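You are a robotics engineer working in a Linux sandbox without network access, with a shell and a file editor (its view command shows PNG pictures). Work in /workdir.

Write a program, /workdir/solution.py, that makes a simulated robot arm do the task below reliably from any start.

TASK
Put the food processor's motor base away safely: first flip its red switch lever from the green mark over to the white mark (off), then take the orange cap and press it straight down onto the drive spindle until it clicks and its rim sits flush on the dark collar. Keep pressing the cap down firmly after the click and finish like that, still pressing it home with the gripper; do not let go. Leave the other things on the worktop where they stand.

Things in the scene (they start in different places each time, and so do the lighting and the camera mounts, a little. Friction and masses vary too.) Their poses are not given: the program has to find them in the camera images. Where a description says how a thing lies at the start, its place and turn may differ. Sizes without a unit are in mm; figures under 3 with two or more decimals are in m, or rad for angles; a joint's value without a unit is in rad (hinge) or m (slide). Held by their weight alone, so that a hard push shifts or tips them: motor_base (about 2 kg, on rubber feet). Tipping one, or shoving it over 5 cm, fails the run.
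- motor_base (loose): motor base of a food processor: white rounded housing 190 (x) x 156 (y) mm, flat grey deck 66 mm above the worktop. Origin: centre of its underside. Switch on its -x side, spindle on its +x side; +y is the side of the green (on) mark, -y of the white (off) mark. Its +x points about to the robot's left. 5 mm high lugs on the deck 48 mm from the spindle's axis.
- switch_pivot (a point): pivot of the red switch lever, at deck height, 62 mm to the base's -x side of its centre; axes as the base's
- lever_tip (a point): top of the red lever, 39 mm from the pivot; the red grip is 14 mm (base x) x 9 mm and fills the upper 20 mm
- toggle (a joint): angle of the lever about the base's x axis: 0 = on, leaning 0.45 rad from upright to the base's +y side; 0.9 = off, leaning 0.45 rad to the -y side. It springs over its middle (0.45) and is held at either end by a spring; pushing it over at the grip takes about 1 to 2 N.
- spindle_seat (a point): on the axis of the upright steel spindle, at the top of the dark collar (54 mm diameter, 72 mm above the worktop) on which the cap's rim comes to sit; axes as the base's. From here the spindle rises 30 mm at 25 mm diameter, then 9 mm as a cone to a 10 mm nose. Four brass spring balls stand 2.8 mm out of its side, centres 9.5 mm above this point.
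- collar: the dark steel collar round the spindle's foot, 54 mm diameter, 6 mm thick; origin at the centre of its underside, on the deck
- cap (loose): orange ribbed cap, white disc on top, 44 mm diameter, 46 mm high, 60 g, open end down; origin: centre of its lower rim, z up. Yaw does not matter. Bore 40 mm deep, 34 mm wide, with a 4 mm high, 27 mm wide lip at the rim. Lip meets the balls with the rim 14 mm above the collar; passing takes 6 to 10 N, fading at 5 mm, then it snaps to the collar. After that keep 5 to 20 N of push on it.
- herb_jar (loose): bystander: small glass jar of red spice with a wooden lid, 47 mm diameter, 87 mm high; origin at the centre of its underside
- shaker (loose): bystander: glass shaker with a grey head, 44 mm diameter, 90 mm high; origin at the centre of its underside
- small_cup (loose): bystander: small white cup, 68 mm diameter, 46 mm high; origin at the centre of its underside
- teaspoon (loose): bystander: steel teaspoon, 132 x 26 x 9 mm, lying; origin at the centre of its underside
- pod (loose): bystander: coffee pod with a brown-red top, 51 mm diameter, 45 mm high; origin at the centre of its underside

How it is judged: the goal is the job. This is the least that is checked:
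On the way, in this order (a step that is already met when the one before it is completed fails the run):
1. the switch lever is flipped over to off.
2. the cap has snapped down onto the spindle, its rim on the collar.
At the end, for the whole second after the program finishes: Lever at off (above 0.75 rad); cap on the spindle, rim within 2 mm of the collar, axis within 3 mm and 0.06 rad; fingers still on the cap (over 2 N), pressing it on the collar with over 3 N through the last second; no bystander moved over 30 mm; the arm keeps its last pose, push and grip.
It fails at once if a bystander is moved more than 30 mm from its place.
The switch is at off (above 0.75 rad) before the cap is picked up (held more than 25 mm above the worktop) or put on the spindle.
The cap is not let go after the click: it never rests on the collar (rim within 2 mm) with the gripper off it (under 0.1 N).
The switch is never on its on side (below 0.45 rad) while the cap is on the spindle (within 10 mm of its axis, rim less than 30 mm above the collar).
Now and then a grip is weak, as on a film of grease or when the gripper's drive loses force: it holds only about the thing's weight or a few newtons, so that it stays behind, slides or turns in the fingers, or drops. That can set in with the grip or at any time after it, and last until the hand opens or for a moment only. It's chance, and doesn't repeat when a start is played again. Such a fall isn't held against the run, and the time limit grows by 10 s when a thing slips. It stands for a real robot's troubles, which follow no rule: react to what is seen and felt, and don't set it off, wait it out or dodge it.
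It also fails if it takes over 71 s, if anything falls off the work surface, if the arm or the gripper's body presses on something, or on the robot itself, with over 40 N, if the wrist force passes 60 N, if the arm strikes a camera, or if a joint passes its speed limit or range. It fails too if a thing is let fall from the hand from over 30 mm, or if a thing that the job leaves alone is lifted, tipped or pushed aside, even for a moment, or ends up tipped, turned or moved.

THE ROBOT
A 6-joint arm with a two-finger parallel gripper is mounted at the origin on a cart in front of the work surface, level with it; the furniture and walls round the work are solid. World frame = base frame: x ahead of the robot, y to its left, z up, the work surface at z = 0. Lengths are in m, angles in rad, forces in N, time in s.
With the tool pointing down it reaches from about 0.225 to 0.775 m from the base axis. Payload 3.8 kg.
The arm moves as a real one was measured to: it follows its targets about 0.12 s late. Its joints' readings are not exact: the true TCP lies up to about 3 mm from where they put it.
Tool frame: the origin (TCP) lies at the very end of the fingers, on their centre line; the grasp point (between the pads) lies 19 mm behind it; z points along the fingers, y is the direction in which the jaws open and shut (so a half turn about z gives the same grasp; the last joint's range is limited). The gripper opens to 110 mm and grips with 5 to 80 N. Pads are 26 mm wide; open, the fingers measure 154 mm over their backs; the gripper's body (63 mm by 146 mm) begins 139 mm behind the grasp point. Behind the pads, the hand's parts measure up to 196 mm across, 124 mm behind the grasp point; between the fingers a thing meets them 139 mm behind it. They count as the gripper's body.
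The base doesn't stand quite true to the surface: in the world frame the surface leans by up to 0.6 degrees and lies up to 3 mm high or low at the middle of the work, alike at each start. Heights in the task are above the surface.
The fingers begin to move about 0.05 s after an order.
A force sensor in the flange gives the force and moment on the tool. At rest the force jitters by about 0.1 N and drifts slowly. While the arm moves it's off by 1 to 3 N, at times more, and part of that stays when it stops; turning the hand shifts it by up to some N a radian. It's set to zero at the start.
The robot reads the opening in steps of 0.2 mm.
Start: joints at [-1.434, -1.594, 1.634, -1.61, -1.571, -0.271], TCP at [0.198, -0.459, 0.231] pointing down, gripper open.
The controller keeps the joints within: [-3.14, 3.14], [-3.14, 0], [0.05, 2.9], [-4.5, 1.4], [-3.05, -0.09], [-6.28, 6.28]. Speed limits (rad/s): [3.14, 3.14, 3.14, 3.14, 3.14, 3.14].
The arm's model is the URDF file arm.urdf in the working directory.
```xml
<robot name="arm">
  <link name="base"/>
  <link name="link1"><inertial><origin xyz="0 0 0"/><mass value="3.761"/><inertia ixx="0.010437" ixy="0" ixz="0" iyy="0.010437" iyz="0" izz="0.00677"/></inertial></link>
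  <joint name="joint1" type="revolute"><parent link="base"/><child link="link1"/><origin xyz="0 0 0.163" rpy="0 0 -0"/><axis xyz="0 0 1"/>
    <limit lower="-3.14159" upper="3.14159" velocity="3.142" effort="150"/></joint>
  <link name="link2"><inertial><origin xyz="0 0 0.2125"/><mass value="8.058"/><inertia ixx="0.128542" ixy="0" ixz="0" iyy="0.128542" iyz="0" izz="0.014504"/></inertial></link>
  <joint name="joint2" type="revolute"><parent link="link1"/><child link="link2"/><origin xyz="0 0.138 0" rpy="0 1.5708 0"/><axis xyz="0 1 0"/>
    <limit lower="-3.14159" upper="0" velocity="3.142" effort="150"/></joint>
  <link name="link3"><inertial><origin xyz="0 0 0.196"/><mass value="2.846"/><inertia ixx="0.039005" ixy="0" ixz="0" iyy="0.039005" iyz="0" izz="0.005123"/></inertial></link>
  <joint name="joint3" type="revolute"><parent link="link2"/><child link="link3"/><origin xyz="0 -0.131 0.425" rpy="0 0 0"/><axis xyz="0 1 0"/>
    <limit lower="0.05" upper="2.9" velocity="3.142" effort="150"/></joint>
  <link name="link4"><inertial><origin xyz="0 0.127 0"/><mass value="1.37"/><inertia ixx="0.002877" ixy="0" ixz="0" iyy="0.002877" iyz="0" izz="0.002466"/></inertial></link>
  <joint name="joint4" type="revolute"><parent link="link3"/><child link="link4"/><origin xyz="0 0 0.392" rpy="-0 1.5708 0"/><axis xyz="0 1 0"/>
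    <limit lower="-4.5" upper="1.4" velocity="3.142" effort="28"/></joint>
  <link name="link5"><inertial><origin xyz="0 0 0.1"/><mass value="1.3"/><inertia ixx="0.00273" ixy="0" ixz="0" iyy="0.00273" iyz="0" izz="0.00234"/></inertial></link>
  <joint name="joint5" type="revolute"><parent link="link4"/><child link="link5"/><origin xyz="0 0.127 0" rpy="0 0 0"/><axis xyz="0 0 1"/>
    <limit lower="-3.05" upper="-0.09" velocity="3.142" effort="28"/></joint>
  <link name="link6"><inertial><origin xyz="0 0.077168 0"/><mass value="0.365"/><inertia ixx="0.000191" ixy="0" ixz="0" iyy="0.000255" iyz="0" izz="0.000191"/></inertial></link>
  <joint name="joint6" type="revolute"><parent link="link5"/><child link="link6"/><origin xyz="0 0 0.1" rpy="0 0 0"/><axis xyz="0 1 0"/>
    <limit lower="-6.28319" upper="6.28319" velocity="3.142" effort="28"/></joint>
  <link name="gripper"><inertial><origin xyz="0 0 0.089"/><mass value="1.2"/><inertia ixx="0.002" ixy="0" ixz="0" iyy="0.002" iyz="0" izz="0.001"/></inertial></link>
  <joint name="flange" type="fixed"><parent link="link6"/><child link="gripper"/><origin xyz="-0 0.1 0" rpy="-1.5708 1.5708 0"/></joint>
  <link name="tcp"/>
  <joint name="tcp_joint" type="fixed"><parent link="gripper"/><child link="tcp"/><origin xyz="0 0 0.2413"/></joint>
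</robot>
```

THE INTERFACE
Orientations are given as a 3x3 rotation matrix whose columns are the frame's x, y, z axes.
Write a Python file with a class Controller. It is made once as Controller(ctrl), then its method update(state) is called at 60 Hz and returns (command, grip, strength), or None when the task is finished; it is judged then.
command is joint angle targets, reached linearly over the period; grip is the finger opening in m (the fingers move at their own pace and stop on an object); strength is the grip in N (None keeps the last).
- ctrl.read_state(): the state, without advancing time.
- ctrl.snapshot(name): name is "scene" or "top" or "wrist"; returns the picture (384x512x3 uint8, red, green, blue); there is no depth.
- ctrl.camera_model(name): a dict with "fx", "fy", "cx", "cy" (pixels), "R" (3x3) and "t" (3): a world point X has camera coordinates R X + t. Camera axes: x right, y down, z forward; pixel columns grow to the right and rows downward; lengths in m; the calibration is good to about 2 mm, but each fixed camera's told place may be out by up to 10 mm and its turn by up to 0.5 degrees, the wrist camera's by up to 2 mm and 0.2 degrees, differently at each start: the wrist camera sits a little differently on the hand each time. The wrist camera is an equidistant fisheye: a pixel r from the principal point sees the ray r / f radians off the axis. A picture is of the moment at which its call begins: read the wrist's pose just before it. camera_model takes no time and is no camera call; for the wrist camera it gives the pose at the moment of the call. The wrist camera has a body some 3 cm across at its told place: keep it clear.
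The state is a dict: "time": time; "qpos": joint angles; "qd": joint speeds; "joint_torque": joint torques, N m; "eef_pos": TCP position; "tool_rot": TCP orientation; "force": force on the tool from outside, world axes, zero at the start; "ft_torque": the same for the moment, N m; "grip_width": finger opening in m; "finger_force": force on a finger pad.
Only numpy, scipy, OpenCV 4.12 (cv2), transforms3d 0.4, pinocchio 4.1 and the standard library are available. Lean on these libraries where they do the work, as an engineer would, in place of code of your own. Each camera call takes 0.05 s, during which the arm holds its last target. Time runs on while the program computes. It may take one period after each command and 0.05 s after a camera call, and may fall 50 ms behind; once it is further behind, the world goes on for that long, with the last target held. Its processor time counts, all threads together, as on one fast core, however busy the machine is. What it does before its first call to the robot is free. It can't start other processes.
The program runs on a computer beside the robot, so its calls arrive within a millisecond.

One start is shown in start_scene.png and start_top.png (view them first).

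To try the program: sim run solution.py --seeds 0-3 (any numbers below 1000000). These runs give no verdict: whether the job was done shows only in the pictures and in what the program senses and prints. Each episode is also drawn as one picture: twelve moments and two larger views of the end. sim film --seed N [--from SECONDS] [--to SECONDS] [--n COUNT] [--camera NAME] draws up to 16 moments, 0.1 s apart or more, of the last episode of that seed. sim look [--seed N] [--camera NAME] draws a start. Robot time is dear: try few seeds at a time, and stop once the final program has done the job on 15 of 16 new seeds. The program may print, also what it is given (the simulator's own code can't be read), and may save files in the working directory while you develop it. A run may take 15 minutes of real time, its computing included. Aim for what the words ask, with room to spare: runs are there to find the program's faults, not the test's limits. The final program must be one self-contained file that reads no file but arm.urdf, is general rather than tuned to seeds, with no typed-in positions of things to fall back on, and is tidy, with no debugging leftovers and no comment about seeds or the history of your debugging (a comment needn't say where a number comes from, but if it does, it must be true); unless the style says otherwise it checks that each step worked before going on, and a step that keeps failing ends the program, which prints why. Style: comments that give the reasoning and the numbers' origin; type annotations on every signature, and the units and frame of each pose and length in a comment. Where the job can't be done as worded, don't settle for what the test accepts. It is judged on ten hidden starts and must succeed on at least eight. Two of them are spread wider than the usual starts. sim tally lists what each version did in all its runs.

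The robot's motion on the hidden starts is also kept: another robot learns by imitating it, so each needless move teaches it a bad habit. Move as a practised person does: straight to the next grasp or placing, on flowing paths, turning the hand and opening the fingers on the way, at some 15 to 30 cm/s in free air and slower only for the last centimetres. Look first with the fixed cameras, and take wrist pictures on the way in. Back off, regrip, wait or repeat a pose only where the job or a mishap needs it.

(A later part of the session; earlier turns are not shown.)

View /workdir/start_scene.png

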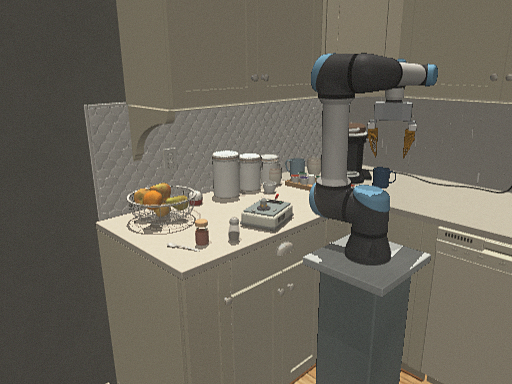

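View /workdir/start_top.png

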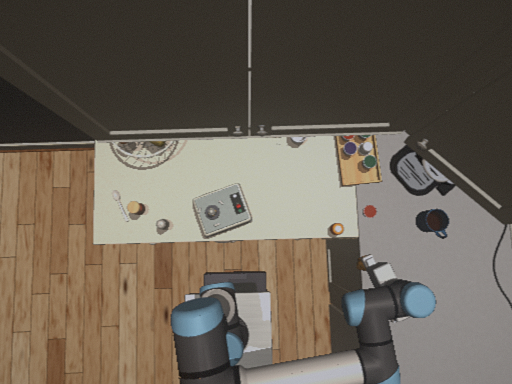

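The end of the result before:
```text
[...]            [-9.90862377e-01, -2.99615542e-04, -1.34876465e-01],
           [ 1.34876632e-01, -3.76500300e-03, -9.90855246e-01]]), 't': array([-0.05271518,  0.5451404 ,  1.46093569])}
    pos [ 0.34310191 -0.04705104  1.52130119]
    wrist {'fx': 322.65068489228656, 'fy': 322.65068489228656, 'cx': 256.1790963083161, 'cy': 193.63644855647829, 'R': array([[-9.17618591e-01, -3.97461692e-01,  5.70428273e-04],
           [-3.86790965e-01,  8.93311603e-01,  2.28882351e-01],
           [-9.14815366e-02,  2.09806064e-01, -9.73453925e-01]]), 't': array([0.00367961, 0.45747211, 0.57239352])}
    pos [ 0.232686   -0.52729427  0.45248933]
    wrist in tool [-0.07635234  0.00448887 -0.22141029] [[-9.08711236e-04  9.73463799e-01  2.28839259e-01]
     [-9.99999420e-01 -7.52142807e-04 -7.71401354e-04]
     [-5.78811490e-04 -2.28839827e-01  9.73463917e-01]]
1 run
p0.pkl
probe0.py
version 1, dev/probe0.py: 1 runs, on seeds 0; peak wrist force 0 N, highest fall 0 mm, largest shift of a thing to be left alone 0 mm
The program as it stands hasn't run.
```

```bash
cd /workdir; python3 -c "
import cv2,numpy as np,pickle
d=pickle.load(open('dev/p0.pkl','rb'))
a=d['scene'][1][40:280,70:390,::-1]; b=d['top'][1][80:280,80:400,::-1]
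cv2.imwrite('m.png',np.vstack([cv2.resize(x,None,fx=4,fy=4,interpolation=cv2.INTER_CUBIC) for x in (a,b)]))
"
```

View /workdir/m.png

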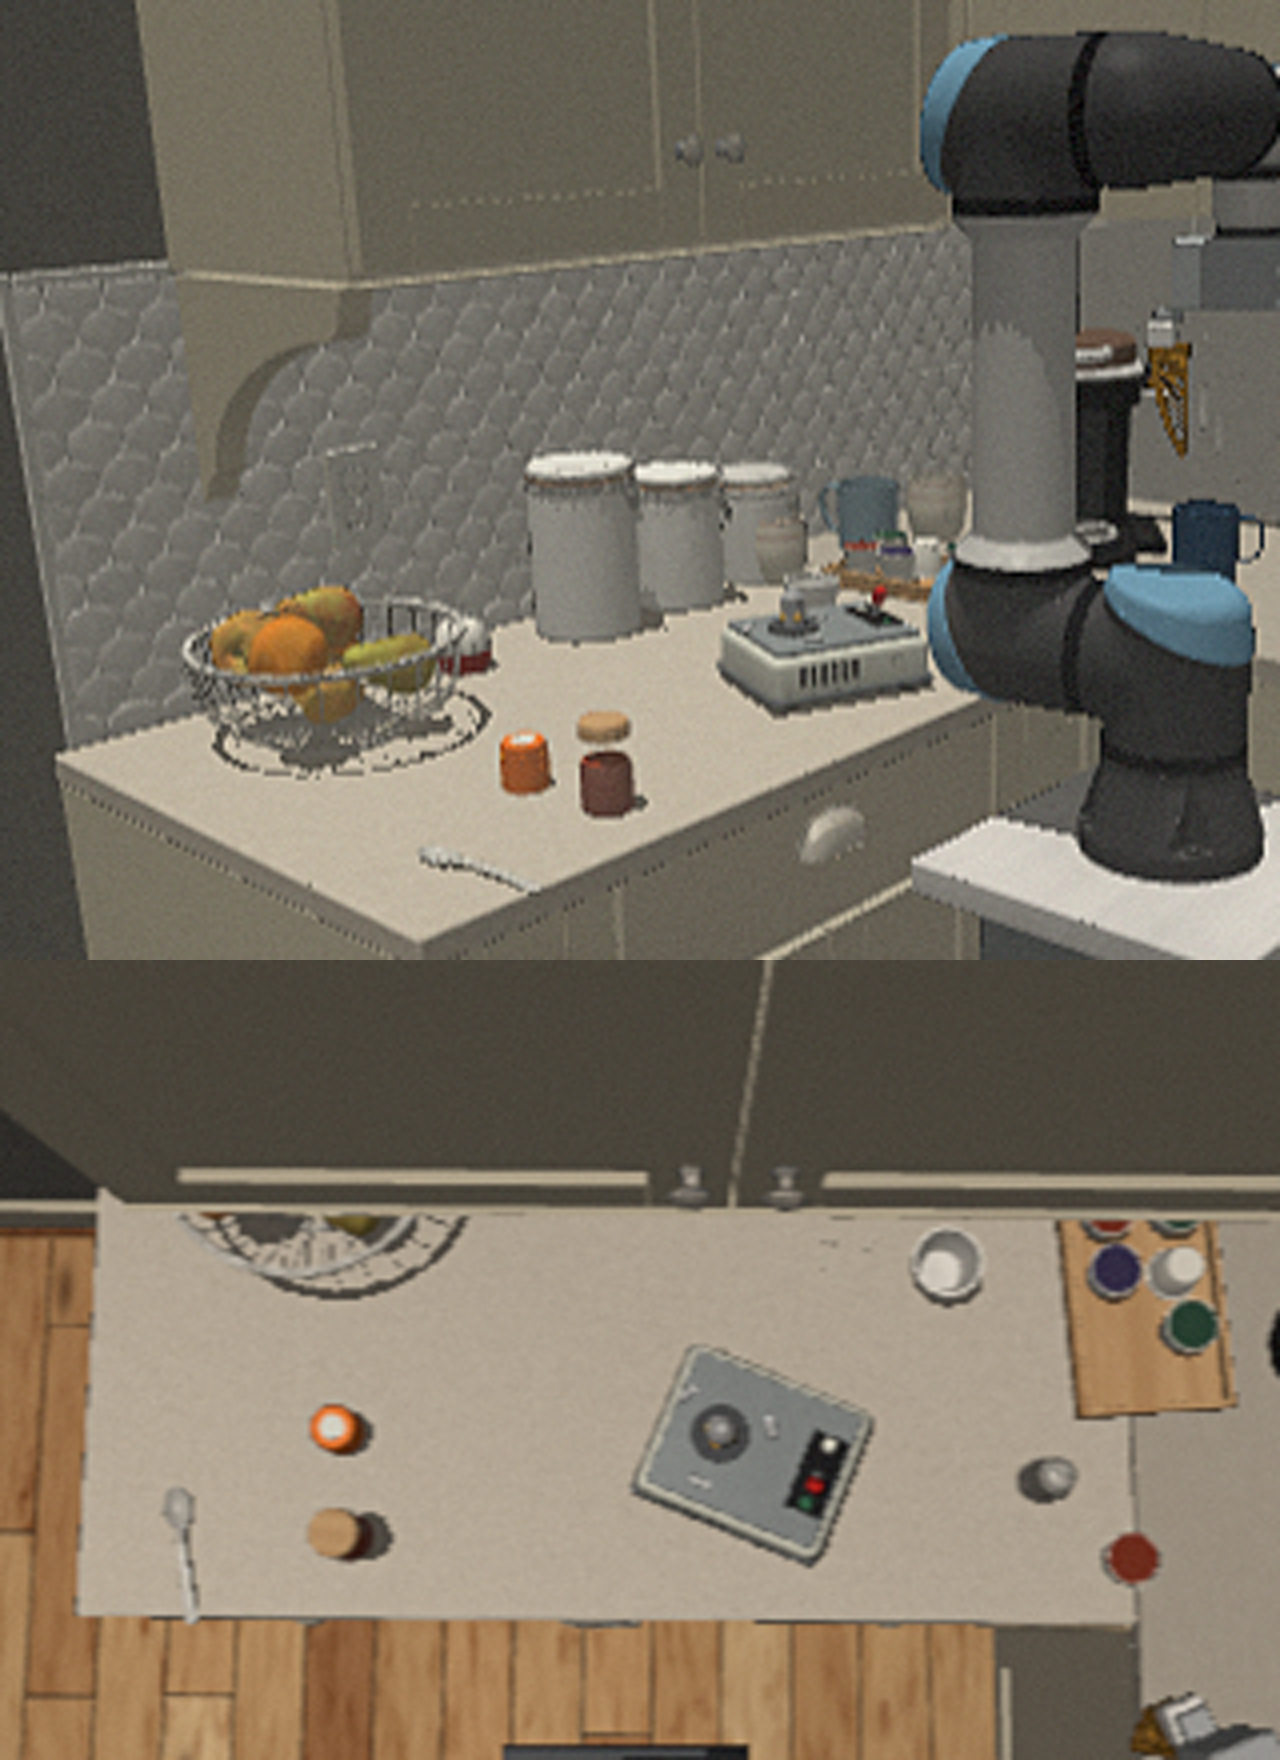

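```bash
cd /workdir; cat > dev/tri.py <<'E'
import cv2,numpy as np,pickle
d=pickle.load(open('dev/p0.pkl','rb'))
def ray(n,u,v):
    m=d[n][0];R=m['R'];return -R.T@m['t'],R.T@np.array([(u-m['cx'])/m['fx'],(v-m['cy'])/m['fy'],1])
S=lambda x,y:ray('scene',70+x/4-.375,40+y/4-.375)
T=lambda x,y:ray('top',80+x/4-.375,80+(y-960)/4-.375)
def tri(a,b):
    s=np.linalg.lstsq(np.c_[a[1],-b[1]],b[0]-a[0],rcond=None)[0];return (a[0]+s[0]*a[1]).round(3),(b[0]+s[1]*b[1]).round(3)
def z(a,h):return (a[0]+a[1]*(h-a[0][2])/a[1][2]).round(3)
print('knob',tri(S(686,150),T(688,1192)));print('edge',tri(S(703,255),T(732,1208)))
print('corner',tri(S(360,280),T(125,1203)))
print('cap',tri(S(524,740),T(336,1428)),z(T(336,1428),.046))
print('lever',tri(S(879,595),T(815,1485)))
print('white',z(T(829,1445),.067),'green',z(T(806,1503),.067),'collar',z(T(719,1433),.072))
print('front',z(T(80,1614),0),z(T(1135,1625),0),'visible back',z(T(732,1210),0), 'basket',z(T(320,1280),.09),'tray',z(T(1080,1415),0))
E
python3 dev/tri.py
```

```text
knob (array([ 0.602, -0.077,  0.552]), array([ 0.614, -0.065,  0.555]))
edge (array([ 0.618, -0.111,  0.446]), array([ 0.632, -0.097,  0.449]))
corner (array([0.622, 0.306, 0.457]), array([0.631, 0.319, 0.465]))
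cap (array([0.519, 0.246, 0.037]), array([0.529, 0.258, 0.041])) [0.528 0.257 0.046]
lever (array([ 0.459, -0.199,  0.084]), array([ 0.471, -0.189,  0.085]))
white [ 0.51  -0.204  0.067] green [ 0.456 -0.182  0.067] collar [ 0.521 -0.102  0.072]
front [0.356 0.505 0.   ] [ 0.345 -0.501  0.   ] visible back [ 0.751 -0.119  0.   ] basket [0.661 0.266 0.09 ] tray [ 0.547 -0.455  0.   ]
```

```bash
cd /workdir; cat > dev/probe1.py <<'E'
import numpy as np, pickle, cv2, pinocchio as pin
class Controller:
    def __init__(s, ctrl):
        s.m=pin.buildModelFromUrdf('arm.urdf'); s.d=s.m.createData(); s.f=s.m.getFrameId('tcp')
        s.c=ctrl; st=ctrl.read_state(); s.q=st['qpos'].copy(); s.p=st['eef_pos'].copy()
        s.yaw=np.arctan2(st['tool_rot'][1,0],st['tool_rot'][0,0]); s.g=.11; s.pics=[]; s.log=[]; s.gen=s.run()
    def ik(s):
        c,n=np.cos(s.yaw),np.sin(s.yaw); T=pin.SE3(np.array([[c,n,0],[n,-c,0],[0,0,-1.]]),s.p)
        for _ in range(3):
            J=pin.computeFrameJacobian(s.m,s.d,s.q,s.f); pin.framesForwardKinematics(s.m,s.d,s.q)
            s.q=s.q+np.linalg.solve(J,pin.log6(s.d.oMf[s.f].actInv(T)).vector)
    def snap(s):
        st=s.c.read_state(); m=s.c.camera_model('wrist'); s.pics.append((st,m,s.c.snapshot('wrist')))
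    def go(s,p,yaw,T,at=()):
        p0,y0=s.p.copy(),s.yaw; n=int(T*60)
        for i in range(1,n+1):
            u=i/n;u=u**3*(10-15*u+6*u*u); s.p=p0+(np.array(p)-p0)*u; s.yaw=y0+(yaw-y0)*u
            if i in [int(a*n) for a in at]: s.snap()
            yield
    def run(s):
        s.g=0.0
        yield from s.go([.44,-.185,.15],np.radians(158),2.2,(.5,.65,.8))
        yield from s.go(s.p,s.yaw,.5); s.snap()
        yield from s.go([.435,-.18,.115],np.radians(158),.6)
        yield from s.go(s.p,s.yaw,.4); s.snap()
        s.g=.07
        yield from s.go([.51,-.1,.15],np.radians(180),1.)
        yield from s.go(s.p,s.yaw,.4); s.snap()
        yield from s.go([.52,.25,.13],np.radians(180),2.,(.6,.75))
        yield from s.go(s.p,s.yaw,.4); s.snap()
        yield from s.go([.523,.251,.07],np.radians(180),.6)
        yield from s.go(s.p,s.yaw,.4); s.snap()
        pickle.dump((s.pics,s.log),open('dev/p1.pkl','wb'))
    def update(s,st):
        try: next(s.gen)
        except StopIteration: return None
        s.ik(); s.log.append((st,s.p.copy()))
        return s.q,s.g,40
E
sim run dev/probe1.py --seeds 0; python3 -c "
import cv2,numpy as np,pickle
P,L=pickle.load(open('dev/p1.pkl','rb'))
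ims=[p[2][...,::-1] for p in P]; ims+=[ims[0]*0]*2
cv2.imwrite('m.png',np.vstack([np.hstack(ims[i:i+3]) for i in (0,3,6,9)]))
for st,p in L[50:120:2]: print(round(st['time'],3),(p*1e3).round(1),(st['eef_pos']*1e3).round(1),st['force'].round(1),st['grip_width'],round(st['finger_force'],1),st['qd'][0].round(2))
"
```

View /workdir/m.png

```text
seed 0: ran (10.3 s)
  peaks (forces smoothed over 0.04 s; joint_speed as a share of its limit): {'wrist_N': 2.74, 'joint_speed': 0.21}
seed 0 drawn, picture: /workdir/pics/film_2_0.png
1 run
0.833 [ 269.4 -378.4  207.2] [ 247.4 -403.7  214.7] [-3.8 -1.2  0.4] 0.00044 0.0 0.44
0.867 [ 275.6 -371.3  205.1] [ 252.9 -397.5  212.8] [-2.5 -1.2 -0.9] 0.00044 0.0 0.47
0.9 [ 282.1 -364.   203. ] [ 258.5 -391.1  210.9] [-3.1 -1.2 -0.4] 0.00044 0.0 0.5
0.933 [ 288.6 -356.6  200.8] [ 264.4 -384.5  209. ] [-2.6 -0.8 -1.8] 0.00044 0.0 0.52
0.967 [ 295.3 -349.   198.5] [ 270.6 -377.6  207. ] [-4.2 -1.4 -1.2] 0.00044 0.0 0.55
1.0 [ 302.  -341.4  196.3] [ 276.8 -370.6  204.8] [-2.3  0.1 -1.1] 0.00044 0.0 0.57
1.033 [ 308.9 -333.6  194. ] [ 283.2 -363.4  202.7] [-2.3  0.9  1.3] 0.00044 0.0 0.59
1.067 [ 315.7 -325.9  191.7] [ 289.7 -356.   200.6] [-3.3  2.   0.1] 0.00044 0.0 0.61
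1.15 [ 322.6 -318.1  189.4] [ 305.5 -338.   195.2] [ 0.3  2.9 -1. ] 0.00044 0.0 0.48
1.183 [ 329.4 -310.3  187.1] [ 309.9 -332.8  193.7] [-3.1 -0.5 -0. ] 0.00044 0.0 0.4
1.217 [ 336.2 -302.6  184.8] [ 314.2 -327.9  192.3] [-3.2 -0.8 -0.8] 0.00044 0.0 0.45
1.25 [ 343.  -294.9  182.5] [ 319.3 -322.3  190.7] [-5.  -1.1  0.4] 0.00044 0.0 0.53
1.283 [ 349.7 -287.4  180.3] [ 325.  -316.   188.7] [-5.9 -0.7  0.6] 0.00044 0.0 0.58
1.317 [ 356.2 -280.   178.1] [ 331.1 -309.   186.7] [-6.2 -0.6 -0.8] 0.00044 0.0 0.62
1.35 [ 362.6 -272.7  176. ] [ 337.5 -301.9  184.5] [-5.   0.9 -2.2] 0.00044 0.0 0.65
1.383 [ 368.9 -265.6  173.9] [ 344.  -294.5  182.3] [-3.4  1.8  0.2] 0.00044 0.0 0.65
1.417 [ 375.  -258.7  171.8] [ 350.5 -287.2  180.2] [-5.1 -0.2 -1.7] 0.00044 0.0 0.65
1.45 [ 380.9 -252.   169.8] [ 356.9 -279.9  178. ] [-4.6 -1.9 -0.2] 0.00044 0.0 0.65
1.533 [ 386.5 -245.6  167.9] [ 370.7 -263.9  173.4] [-4.4  2.3 -1. ] 0.00044 0.0 0.41
1.567 [ 392.  -239.5  166.1] [ 374.4 -259.6  172.1] [-6.5 -0.9  0.1] 0.00044 0.0 0.4
1.6 [ 397.1 -233.6  164.4] [ 378.5 -255.   170.7] [-5.8 -0.   0.5] 0.00044 0.0 0.44
1.633 [ 402.  -228.   162.7] [ 383.  -250.   169.2] [-5.4 -1.2  1.5] 0.00044 0.0 0.48
1.667 [ 406.6 -222.8  161.2] [ 387.8 -244.6  167.6] [-4.7 -1.6  0.2] 0.00044 0.0 0.5
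1.7 [ 411.  -217.9  159.7] [ 392.7 -239.   166. ] [-5.5 -0.6 -0.2] 0.00044 0.0 0.5
1.733 [ 415.  -213.4  158.4] [ 397.6 -233.5  164.3] [-4.3  0.4 -0.2] 0.00044 0.0 0.49
1.767 [ 418.7 -209.2  157.2] [ 402.2 -228.2  162.8] [-5.9  1.4 -1.2] 0.00044 0.0 0.47
1.8 [ 422.1 -205.3  156. ] [ 406.7 -223.1  161.3] [-6.4  0.1 -0.6] 0.00044 0.0 0.44
1.833 [ 425.1 -201.8  155. ] [ 410.9 -218.3  159.9] [-5.6 -0.3 -0.2] 0.00044 0.0 0.42
1.917 [ 427.9 -198.7  154.1] [ 419.3 -208.5  156.9] [-4.3  0.  -0.1] 0.00044 0.0 0.24
1.95 [ 430.3 -196.   153.2] [ 421.4 -206.   156.2] [-5.  -1.  -0.5] 0.00044 0.0 0.22
1.983 [ 432.4 -193.6  152.5] [ 423.6 -203.6  155.5] [-6.3 -1.7  0. ] 0.00044 0.0 0.23
2.017 [ 434.3 -191.5  151.9] [ 425.9 -201.   154.7] [-6.4 -1.3  0.1] 0.00044 0.0 0.23
2.05 [ 435.8 -189.8  151.4] [ 428.1 -198.5  154. ] [-5.  -0.9 -0.1] 0.00044 0.0 0.22
2.083 [ 437.  -188.4  151. ] [ 430.3 -196.1  153.3] [-6.5 -1.2 -0.2] 0.00044 0.0 0.2
2.117 [ 438.  -187.2  150.7] [ 432.2 -193.9  152.6] [-6.8 -1.1  0.5] 0.00044 0.0 0.18
```

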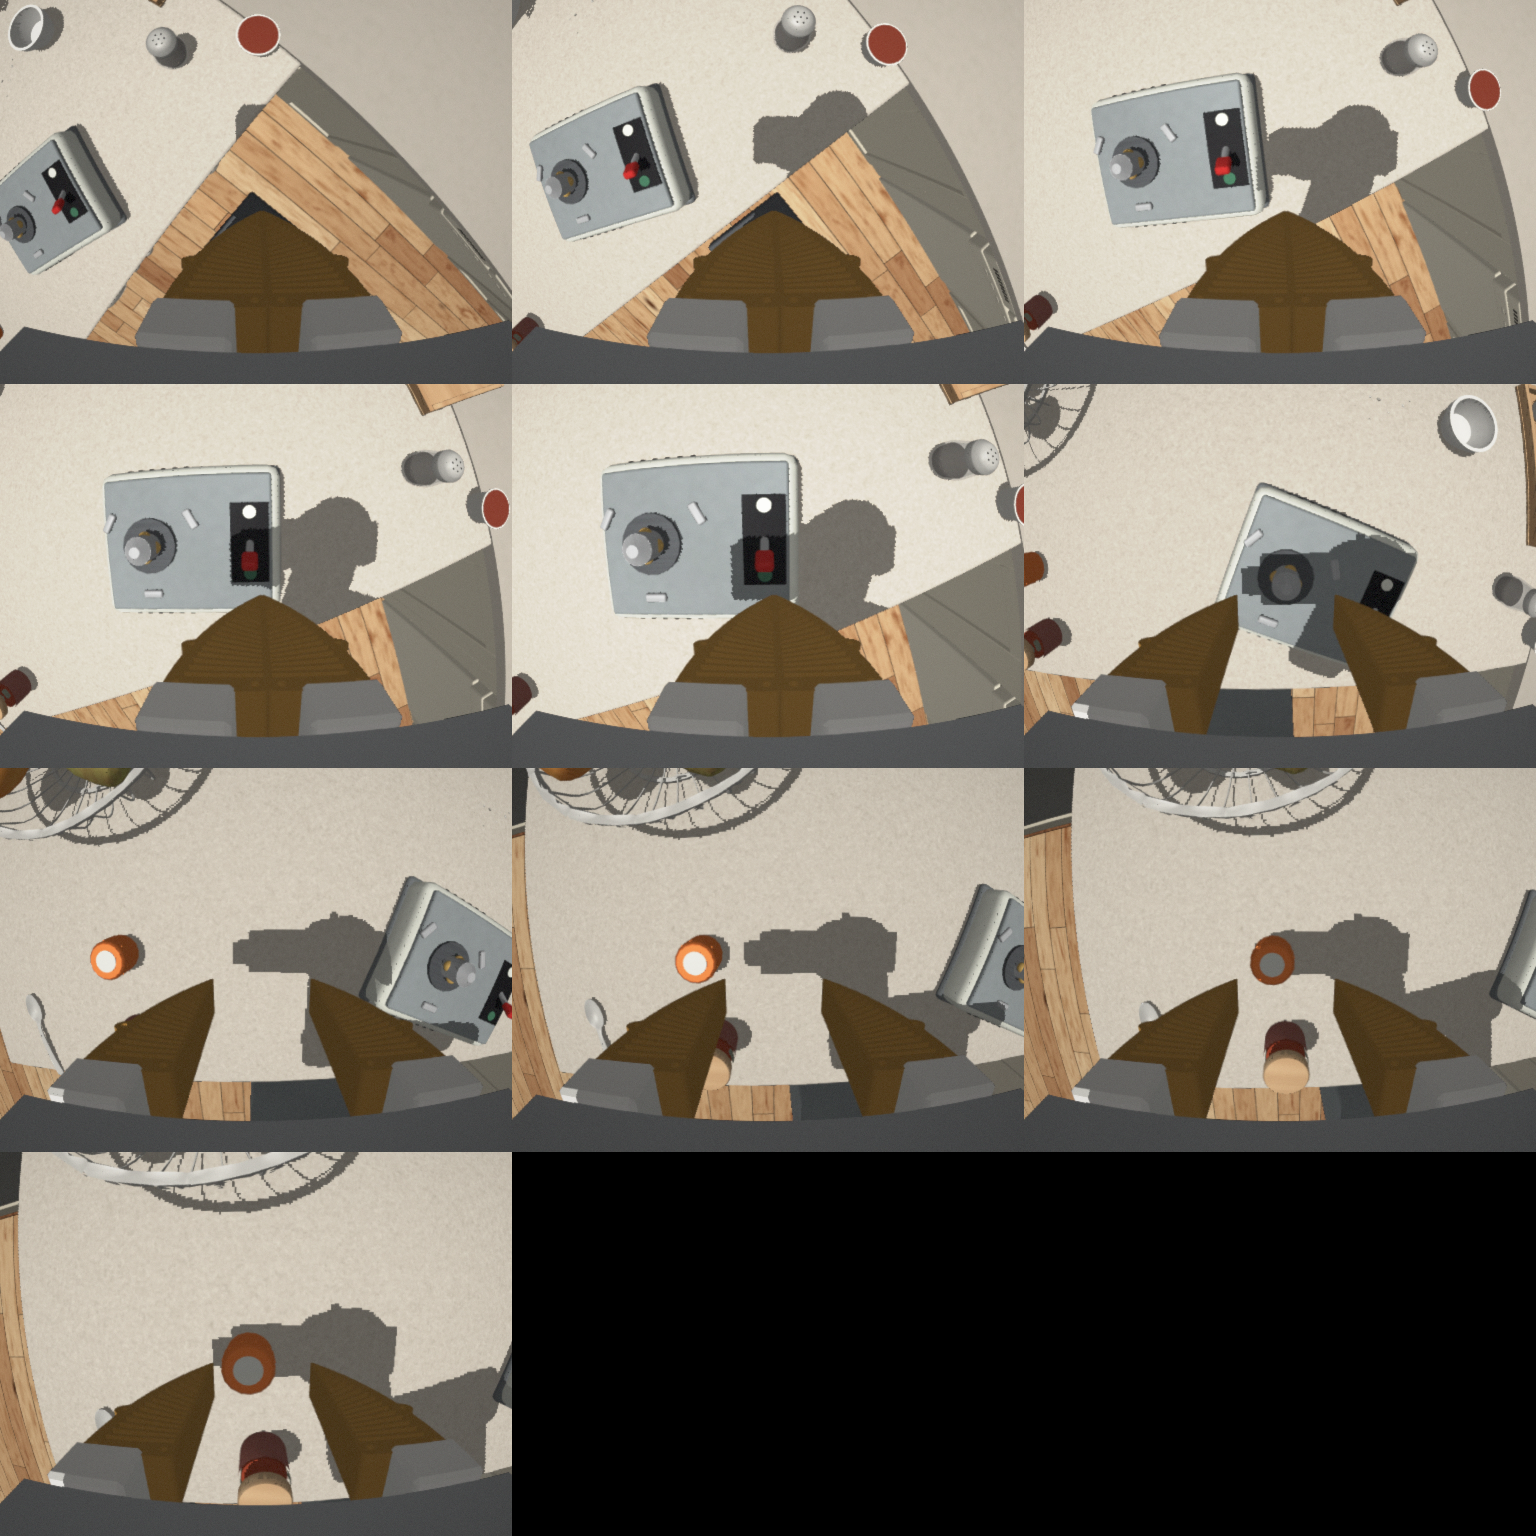

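```bash
cd /workdir; cat > dev/rect.py <<'E'
import cv2,numpy as np,pickle
P,L=pickle.load(open('dev/p1.pkl','rb'))
def proj(m,X):
    c=X@m['R'].T+m['t']; r=np.hypot(c[...,0],c[...,1]); k=np.arctan2(r,c[...,2])/r
    return np.stack([m['cx']+m['fx']*k*c[...,0],m['cy']+m['fy']*k*c[...,1]],-1)
out=[]
yaw=np.radians(68)
ex=np.array([np.cos(yaw),np.sin(yaw),0]);ey=np.array([-np.sin(yaw),np.cos(yaw),0])
u,v=np.meshgrid(np.arange(-330,330)/3e3,np.arange(-270,270)/3e3)
for i in (0,1,2,3,4,5):
    X=np.array([.5,-.14,.066])-u[...,None]*ex+v[...,None]*ey
    uv=proj(P[i][1],X).astype(np.float32)
    out.append(cv2.remap(P[i][2][...,::-1],uv,None,cv2.INTER_CUBIC))
cv2.imwrite('m.png',np.vstack([np.hstack(out[i:i+2]) for i in (0,2,4)]))
c=[P[3][2][70:240,90:300],P[9][2][160:330,130:340],P[7][2][110:280,80:290],P[6][2][110:280,300:510]]
c=[cv2.resize(x[...,::-1],None,fx=3.5,fy=3.5,interpolation=cv2.INTER_CUBIC) for x in c]
cv2.imwrite('m2.png',np.vstack([np.hstack(c[:2]),np.hstack(c[2:])]))
for st,p in L[120::12]: print(round(st['time'],3),(p*1e3).round(1),(st['eef_pos']*1e3).round(1),st['force'].round(1),st['ft_torque'].round(2),st['grip_width'])
E
python3 dev/rect.py
```

View /workdir/m.png

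View /workdir/m2.png

```text
2.15 [ 438.8 -186.4  150.4] [ 433.9 -191.9  152. ] [-6.7 -0.2 -0.9] [ 0.05  0.16 -0.03] 0.00044
2.35 [ 440. -185.  150.] [ 439.3 -185.7  150.2] [-6.5 -1.3 -0.3] [-0.    0.19 -0.04] 0.00044
2.55 [ 440. -185.  150.] [ 440. -185.  150.] [-6.7 -1.5 -0.5] [-0.05  0.22 -0.05] 0.00044
2.75 [ 440. -185.  150.] [ 440. -185.  150.] [-7.  -1.4 -0.3] [-0.04  0.22 -0.04] 0.00044
3.0 [ 439.7 -184.7  148.1] [ 440.  -185.   149.9] [-6.7 -1.9 -0.1] [-0.03  0.22 -0.05] 0.00044
3.2 [ 437.2 -182.2  130.7] [ 439.1 -184.1  142.9] [-6.7 -2.   0.7] [-0.06  0.19 -0.05] 0.00044
3.4 [ 435.1 -180.1  115.8] [ 436.3 -181.3  124.1] [-7.1 -1.7  0.1] [-0.01  0.26 -0.06] 0.00044
3.6 [ 435. -180.  115.] [ 435.  -180.   115.5] [-7.  -0.9 -0.6] [-0.02  0.23 -0.05] 0.00044
3.8 [ 435. -180.  115.] [ 435. -180.  115.] [-6.6 -1.2 -0.2] [-0.04  0.22 -0.06] 0.00044
4.05 [ 436.  -178.9  115.5] [ 435. -180.  115.] [-6.7 -1.4 -0.2] [-0.04  0.25 -0.04] 0.00946
4.25 [ 448.9 -165.1  121.5] [ 439.3 -175.4  117. ] [-7.2 -3.   0.2] [-0.16  0.31 -0.05] 0.0671
4.45 [ 474.8 -137.5  133.6] [ 457.7 -156.   125.6] [-7.1 -1.5 -1.5] [-0.11  0.32 -0.06] 0.06996000000000001
4.65 [ 499.4 -111.3  145. ] [ 484.2 -127.9  138. ] [-7.1 -2.7 -0.6] [-0.03  0.22 -0.05] 0.06996000000000001
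4.85 [ 509.6 -100.4  149.8] [ 504.  -106.6  147.2] [-8.  -3.8 -0.4] [ 0.01  0.19 -0.08] 0.06996000000000001
5.05 [ 510. -100.  150.] [ 509.7 -100.3  149.9] [-9.1 -3.7 -0.1] [-0.09  0.28 -0.07] 0.06996000000000001
5.25 [ 510. -100.  150.] [ 510. -100.  150.] [-9.3 -4.2 -0.1] [-0.12  0.31 -0.08] 0.06996000000000001
5.5 [510.  -99.4 150. ] [ 510. -100.  150.] [-9.3 -4.  -0.4] [-0.14  0.31 -0.07] 0.06996000000000001
5.7 [510.3 -89.2 149.4] [510.1 -96.9 149.8] [-9.1 -4.6  0.2] [-0.22  0.3  -0.06] 0.06996000000000001
5.9 [511.1 -60.6 147.8] [510.6 -80.6 148.9] [-8.8 -6.1  0.9] [-0.26  0.31 -0.08] 0.06996000000000001
6.1 [512.5 -13.1 145. ] [511.8 -45.2 146.9] [-8.3 -3.6  0.7] [-0.21  0.31 -0.06] 0.06996000000000001
6.3 [514.2  47.8 141.6] [513.5   7.5 143.9] [-10.5  -6.    0.2] [-0.17  0.3  -0.07] 0.06996000000000001
6.5 [516.1 112.9 137.8] [515.4  70.4 140.3] [-11.   -4.4  -0.9] [-0.12  0.3  -0.07] 0.06996000000000001
6.75 [517.8 172.2 134.4] [517.  138.4 136.4] [-8.8 -5.4  0.3] [-0.3   0.33 -0.07] 0.06996000000000001
7.0 [519.1 216.8 131.9] [518.7 199.2 132.9] [-8.8 -0.6  0.2] [ 0.41  0.29 -0.08] 0.06996000000000001
7.2 [519.8 242.  130.5] [519.4 227.2 131.3] [-9.2 -3.1  0. ] [-0.01  0.29 -0.06] 0.06996000000000001
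7.4 [520.  249.8 130. ] [519.9 245.5 130.3] [-8.9 -3.   0.6] [-0.02  0.32 -0.06] 0.06996000000000001
7.6 [520. 250. 130.] [519.9 249.8 130. ] [-8.6 -3.6 -0.2] [-0.09  0.28 -0.07] 0.06996000000000001
7.8 [520. 250. 130.] [520.  249.9 130. ] [-8.3 -3.5 -0.2] [-0.1   0.29 -0.07] 0.06996000000000001
8.05 [520.2 250.1 126.8] [520.1 250.  129.9] [-8.5 -3.3 -0.2] [-0.1   0.3  -0.08] 0.06996000000000001
8.25 [521.7 250.6  96.9] [521.  250.3 117.9] [-8.6 -4.4  1.3] [-0.12  0.3  -0.08] 0.06996000000000001
8.45 [522.9 251.   71.3] [522.2 250.7  85.5] [-10.   -3.7  -0.3] [-0.08  0.29 -0.08] 0.06996000000000001
8.65 [523. 251.  70.] [522.8 250.9  70.8] [-8.9 -4.5 -0.8] [-0.11  0.3  -0.08] 0.06996000000000001
8.85 [523. 251.  70.] [522.9 251.   70. ] [-8.8 -3.5 -0. ] [-0.1   0.31 -0.07] 0.06996000000000001
```

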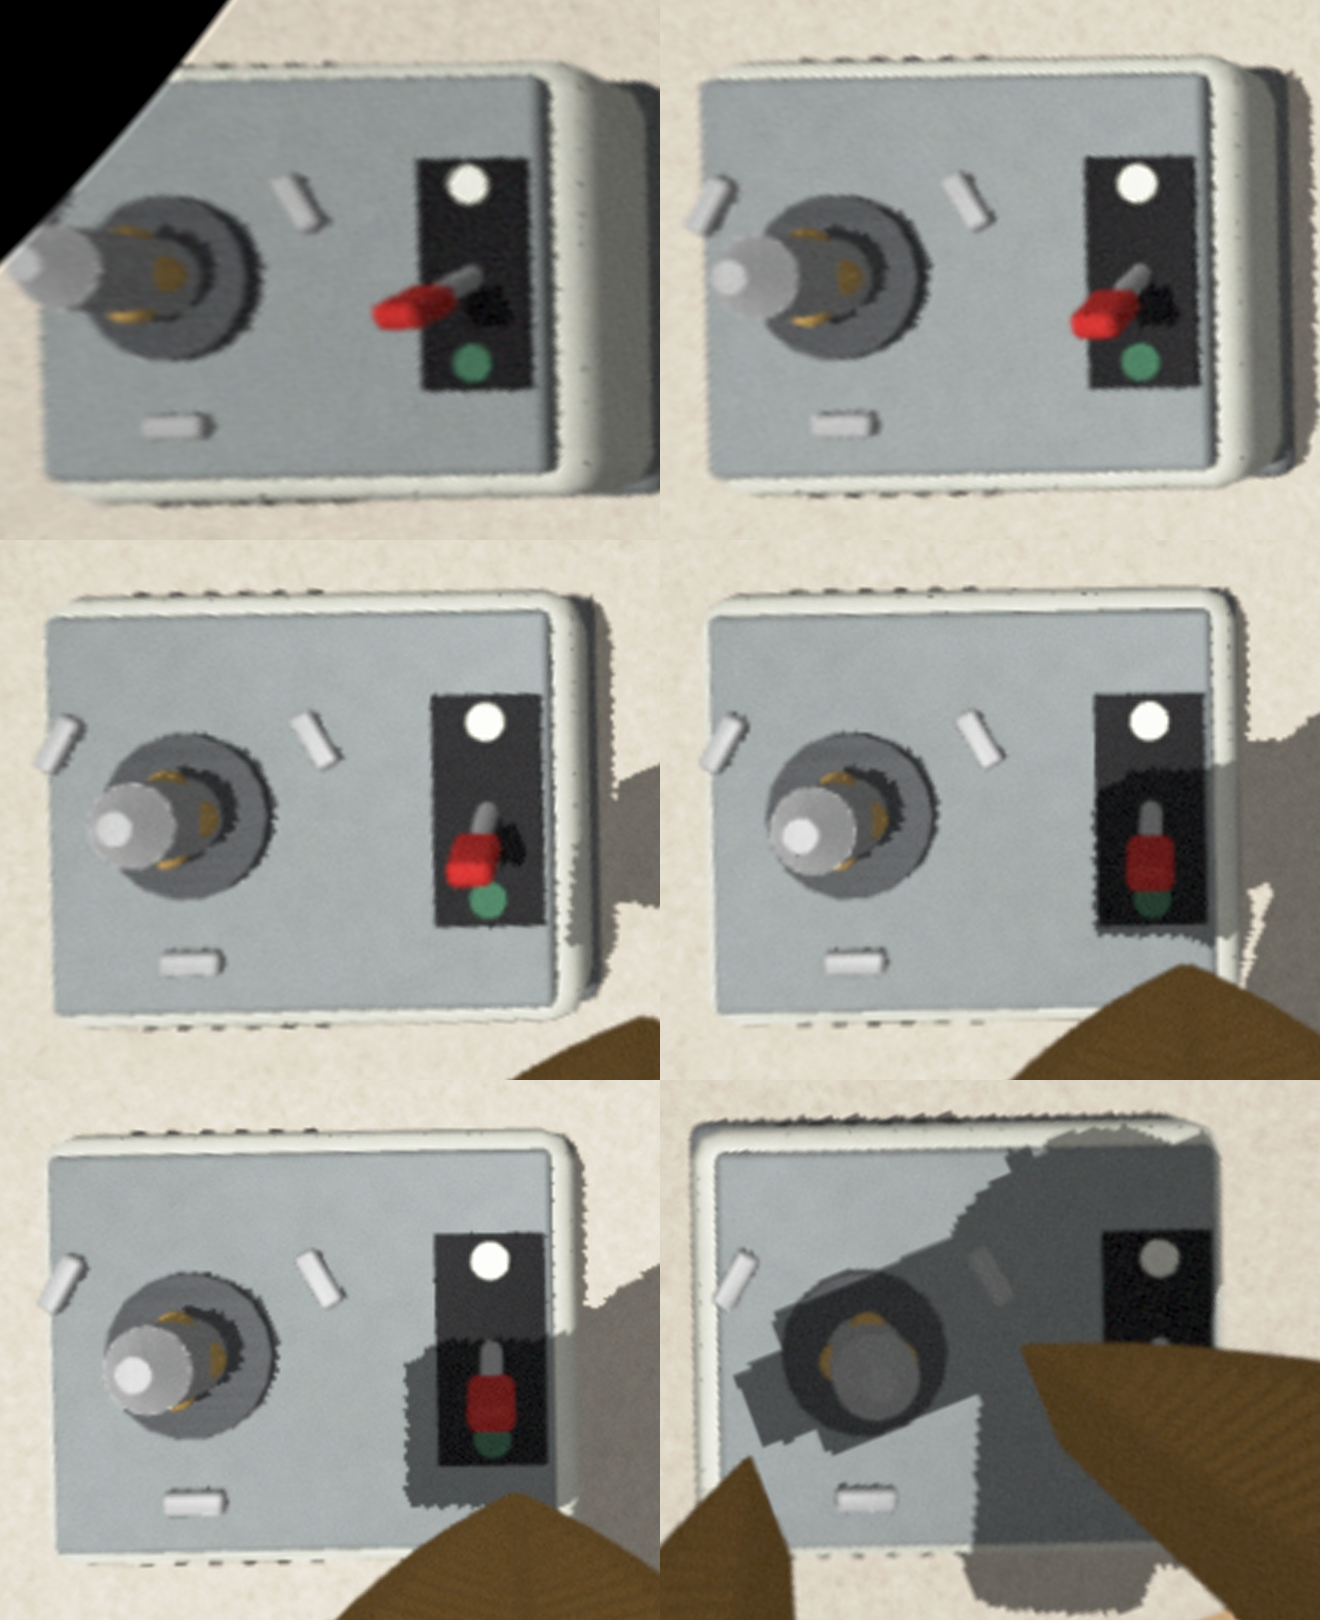

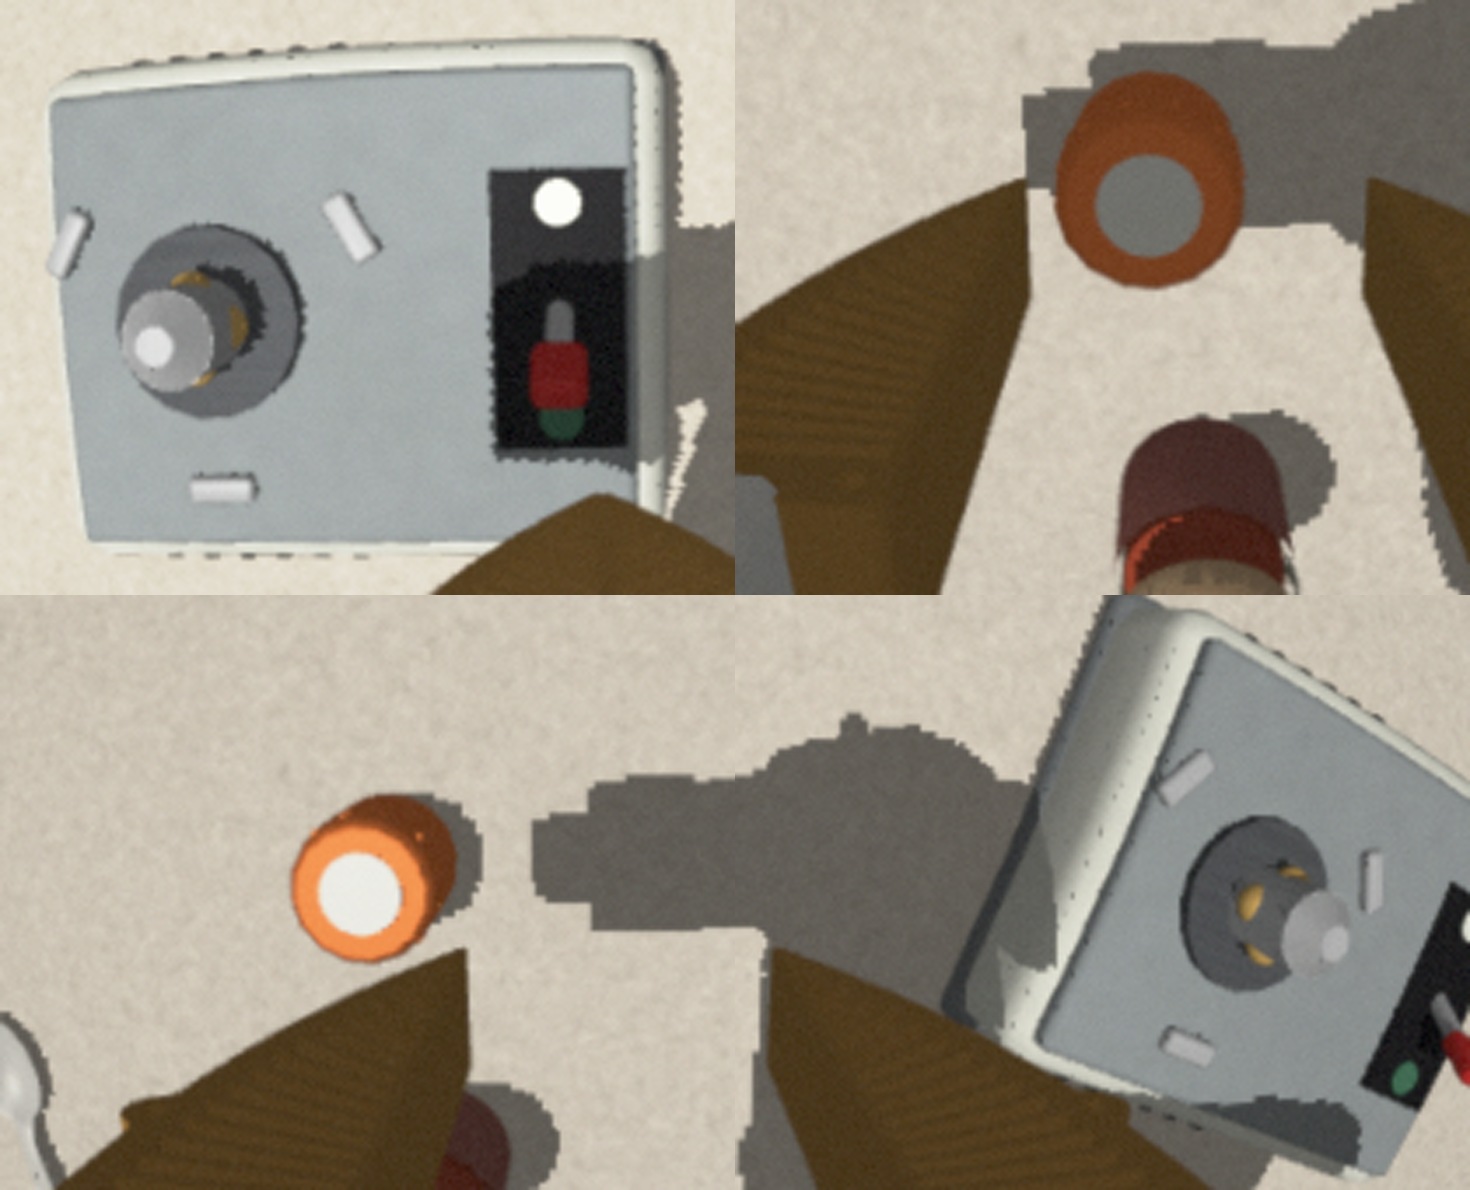

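```bash
cd /workdir; cat > dev/calib.py <<'E'
import cv2,numpy as np,pickle
from scipy.optimize import least_squares
P,L=pickle.load(open('dev/p1.pkl','rb'))
def proj(m,X):
    c=X@m['R'].T+m['t']; r=np.hypot(c[...,0],c[...,1]); k=np.arctan2(r,c[...,2])/r
    return np.stack([m['cx']+m['fx']*k*c[...,0],m['cy']+m['fy']*k*c[...,1]],-1)
def circ(x,y,z,r,n):
    a=np.arange(n)*2*np.pi/n; N=np.c_[np.cos(a),np.sin(a),0*a]; return np.array([x,y,z])+r*N,N
def rect(x,y,z,a,b,n):
    p=[];N=[]
    for t in np.linspace(-.85,.85,n):
        for s in (-1,1):
            p+=[(x+s*a,y+t*b,z),(x+t*a,y+s*b,z)];N+=[(s,0,0),(0,s,0)]
    return np.array(p),np.array(N,float)
def model(v,cam):
    x,y,z,yaw,sx,pa,pb,my,mr,da,db,zp,zm=v
    c,s=np.cos(yaw),np.sin(yaw);R=np.array([[c,-s,0],[s,c,0],[0,0,1]])
    col=circ(sx,0,.072,.027,40); cb=R.T@(cam-[x,y,z]); col[0][((cb-col[0])*col[1]).sum(1)>0,2]=.066
    parts=[(rect(-.062,0,zp,pa,pb,10),1),(circ(-.062,-my,zm,mr,16),-1),(col,1),(rect(0,0,.066,da,db,12),1),(circ(sx,0,.111,.005,12),-1),(circ(sx,0,.102,.0125,16),-1)]
    X=np.vstack([p[0][0] for p in parts])@R.T+[x,y,z];N=np.vstack([p[0][1]*p[1] for p in parts])@R.T
    return X,N,np.concatenate([[i]*len(p[0][0]) for i,p in enumerate(parts)])
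v=np.array([.5,-.14,0,np.radians(69),.035,.018,.038,.029,.006,.083,.066,.067,.068])
v[:2]=np.array([.5,-.14])+np.array([np.cos(1.187),np.sin(1.187)])*(.008)+np.array([-np.sin(1.187),np.cos(1.187)])*.001
ids=[0,1,2,3,4,5,6]
for w in (.005,.003,.002,.002):
    obs=[]
    for i in ids:
        m=P[i][1];cam=-m['R'].T@m['t'];g=cv2.cvtColor(P[i][2],cv2.COLOR_RGB2GRAY).astype(np.float32)
        X,N,k=model(v,cam);s=np.arange(-w,w+1e-6,.0002)
        pr=cv2.remap(g,proj(m,X[:,None]+s[None,:,None]*N[:,None]).astype(np.float32),None,cv2.INTER_CUBIC)
        d=(pr[:,4:]-pr[:,:-4])/(pr.mean(1,keepdims=True)+10);j=d.argmax(1);ok=(d.max(1)>.05)&(j>0)&(j<d.shape[1]-1)
        obs.append((cam,X+s[j+2,None]*N-cam,ok))
    def res(v,full=False):
        o=[]
        for cam,D,ok in obs:
            X,N,k=model(v,cam);H=cam+D*((X[:,2]-cam[2])/D[:,2])[:,None];r=((H-X)*N).sum(1)*1e3
            if full: print([ (int((ok&(k==j)).sum()),round(float(np.median(abs(r[ok&(k==j)]))),2)) for j in range(6) if (ok&(k==j)).any()])
            o.append(r[ok])
        return np.concatenate(o)
    v=least_squares(res,v,loss='cauchy',f_scale=.4,x_scale=1e-3).x;print((v*1e3).round(1))
res(v,True)
for i,(c,s) in [(9,((248,218),(248,190),(180,240),(262,290),(265,345))),(7,((182,195),(170,185),(200,180),(180,240)))]:
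    pass
im=P[9][2];print('shadow cap',im[218,248],im[235,248],im[190,248],'finger',im[240,180],im[260,200],im[300,170],'jar',im[295,262],im[315,262],im[345,265])
im=P[7][2];print('lit cap',im[195,183],im[195,167],im[175,198])
for k in range(1,7):
    im=cv2.imread(f'pics/look_{k}.png')[...,::-1].astype(float);o=(im[...,0]-im[...,2]);o[250:]=0;o[:150]=0;o[:,:105]=0;o[:,345:]=0;y,x=np.unravel_index(cv2.blur(o,(9,9)).argmax(),o.shape);print(k,x,y,im[y,x-7:x+1].astype(int).tolist())
E
python3 dev/calib.py; for s in 6 7 8 9 10 11 12 13 14 15 16 17 18 19 20 21 22 23; do sim look --seed $s --camera top; done >/dev/null; python3 -c "
import cv2,numpy as np
ims=[cv2.imread(f'pics/look_{i}.png') for i in range(9,27)]
c=[cv2.resize(i[110:270,80:420],None,fx=1.5,fy=1.5,interpolation=cv2.INTER_CUBIC) for i in ims]
cv2.imwrite('m.png',np.vstack([np.hstack(c[i:i+3]) for i in range(0,18,3)]))
"
```

View /workdir/m.png

```text
[ 502.6 -131.9    1.7 1202.3   35.9   18.5   38.5   29.5    6.2   83.5
   66.3   66.3   71.3]
[ 502.7 -131.9    2.5 1201.7   35.6   18.4   38.5   29.4    6.2   83.2
   66.1   65.4   71. ]
[ 502.7 -132.     2.8 1202.    35.6   18.3   38.5   29.3    6.2   83.1
   66.    65.1   71.1]
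[ 502.7 -132.     3.3 1202.1   35.4   18.3   38.5   29.3    6.2   83.
   65.9   64.6   70.2]
[(3, 0.76), (5, 1.16), (13, 0.94), (3, 1.51), (3, 0.53), (3, 0.68)]
[(19, 1.03), (11, 0.79), (20, 0.86), (37, 1.22), (4, 0.81), (4, 0.86)]
[(40, 0.45), (16, 0.35), (34, 0.35), (47, 0.23), (12, 0.61), (11, 0.42)]
[(40, 0.22), (16, 0.17), (38, 0.3), (44, 0.39), (12, 0.18), (15, 0.22)]
[(40, 0.15), (16, 0.09), (36, 0.25), (44, 0.38), (12, 0.19), (13, 0.2)]
[(12, 1.26), (11, 0.98), (19, 0.7), (18, 0.68), (2, 0.25), (9, 0.94)]
[(19, 0.2), (3, 1.0), (9, 0.91), (6, 0.2), (4, 0.53)]
Traceback (most recent call last):
  File "/workdir/dev/calib.py", line 42, in <module>
    for i,(c,s) in [(9,((248,218),(248,190),(180,240),(262,290),(265,345))),(7,((182,195),(170,185),(200,180),(180,240)))]:
          ^^^^^
ValueError: too many values to unpack (expected 2)
```

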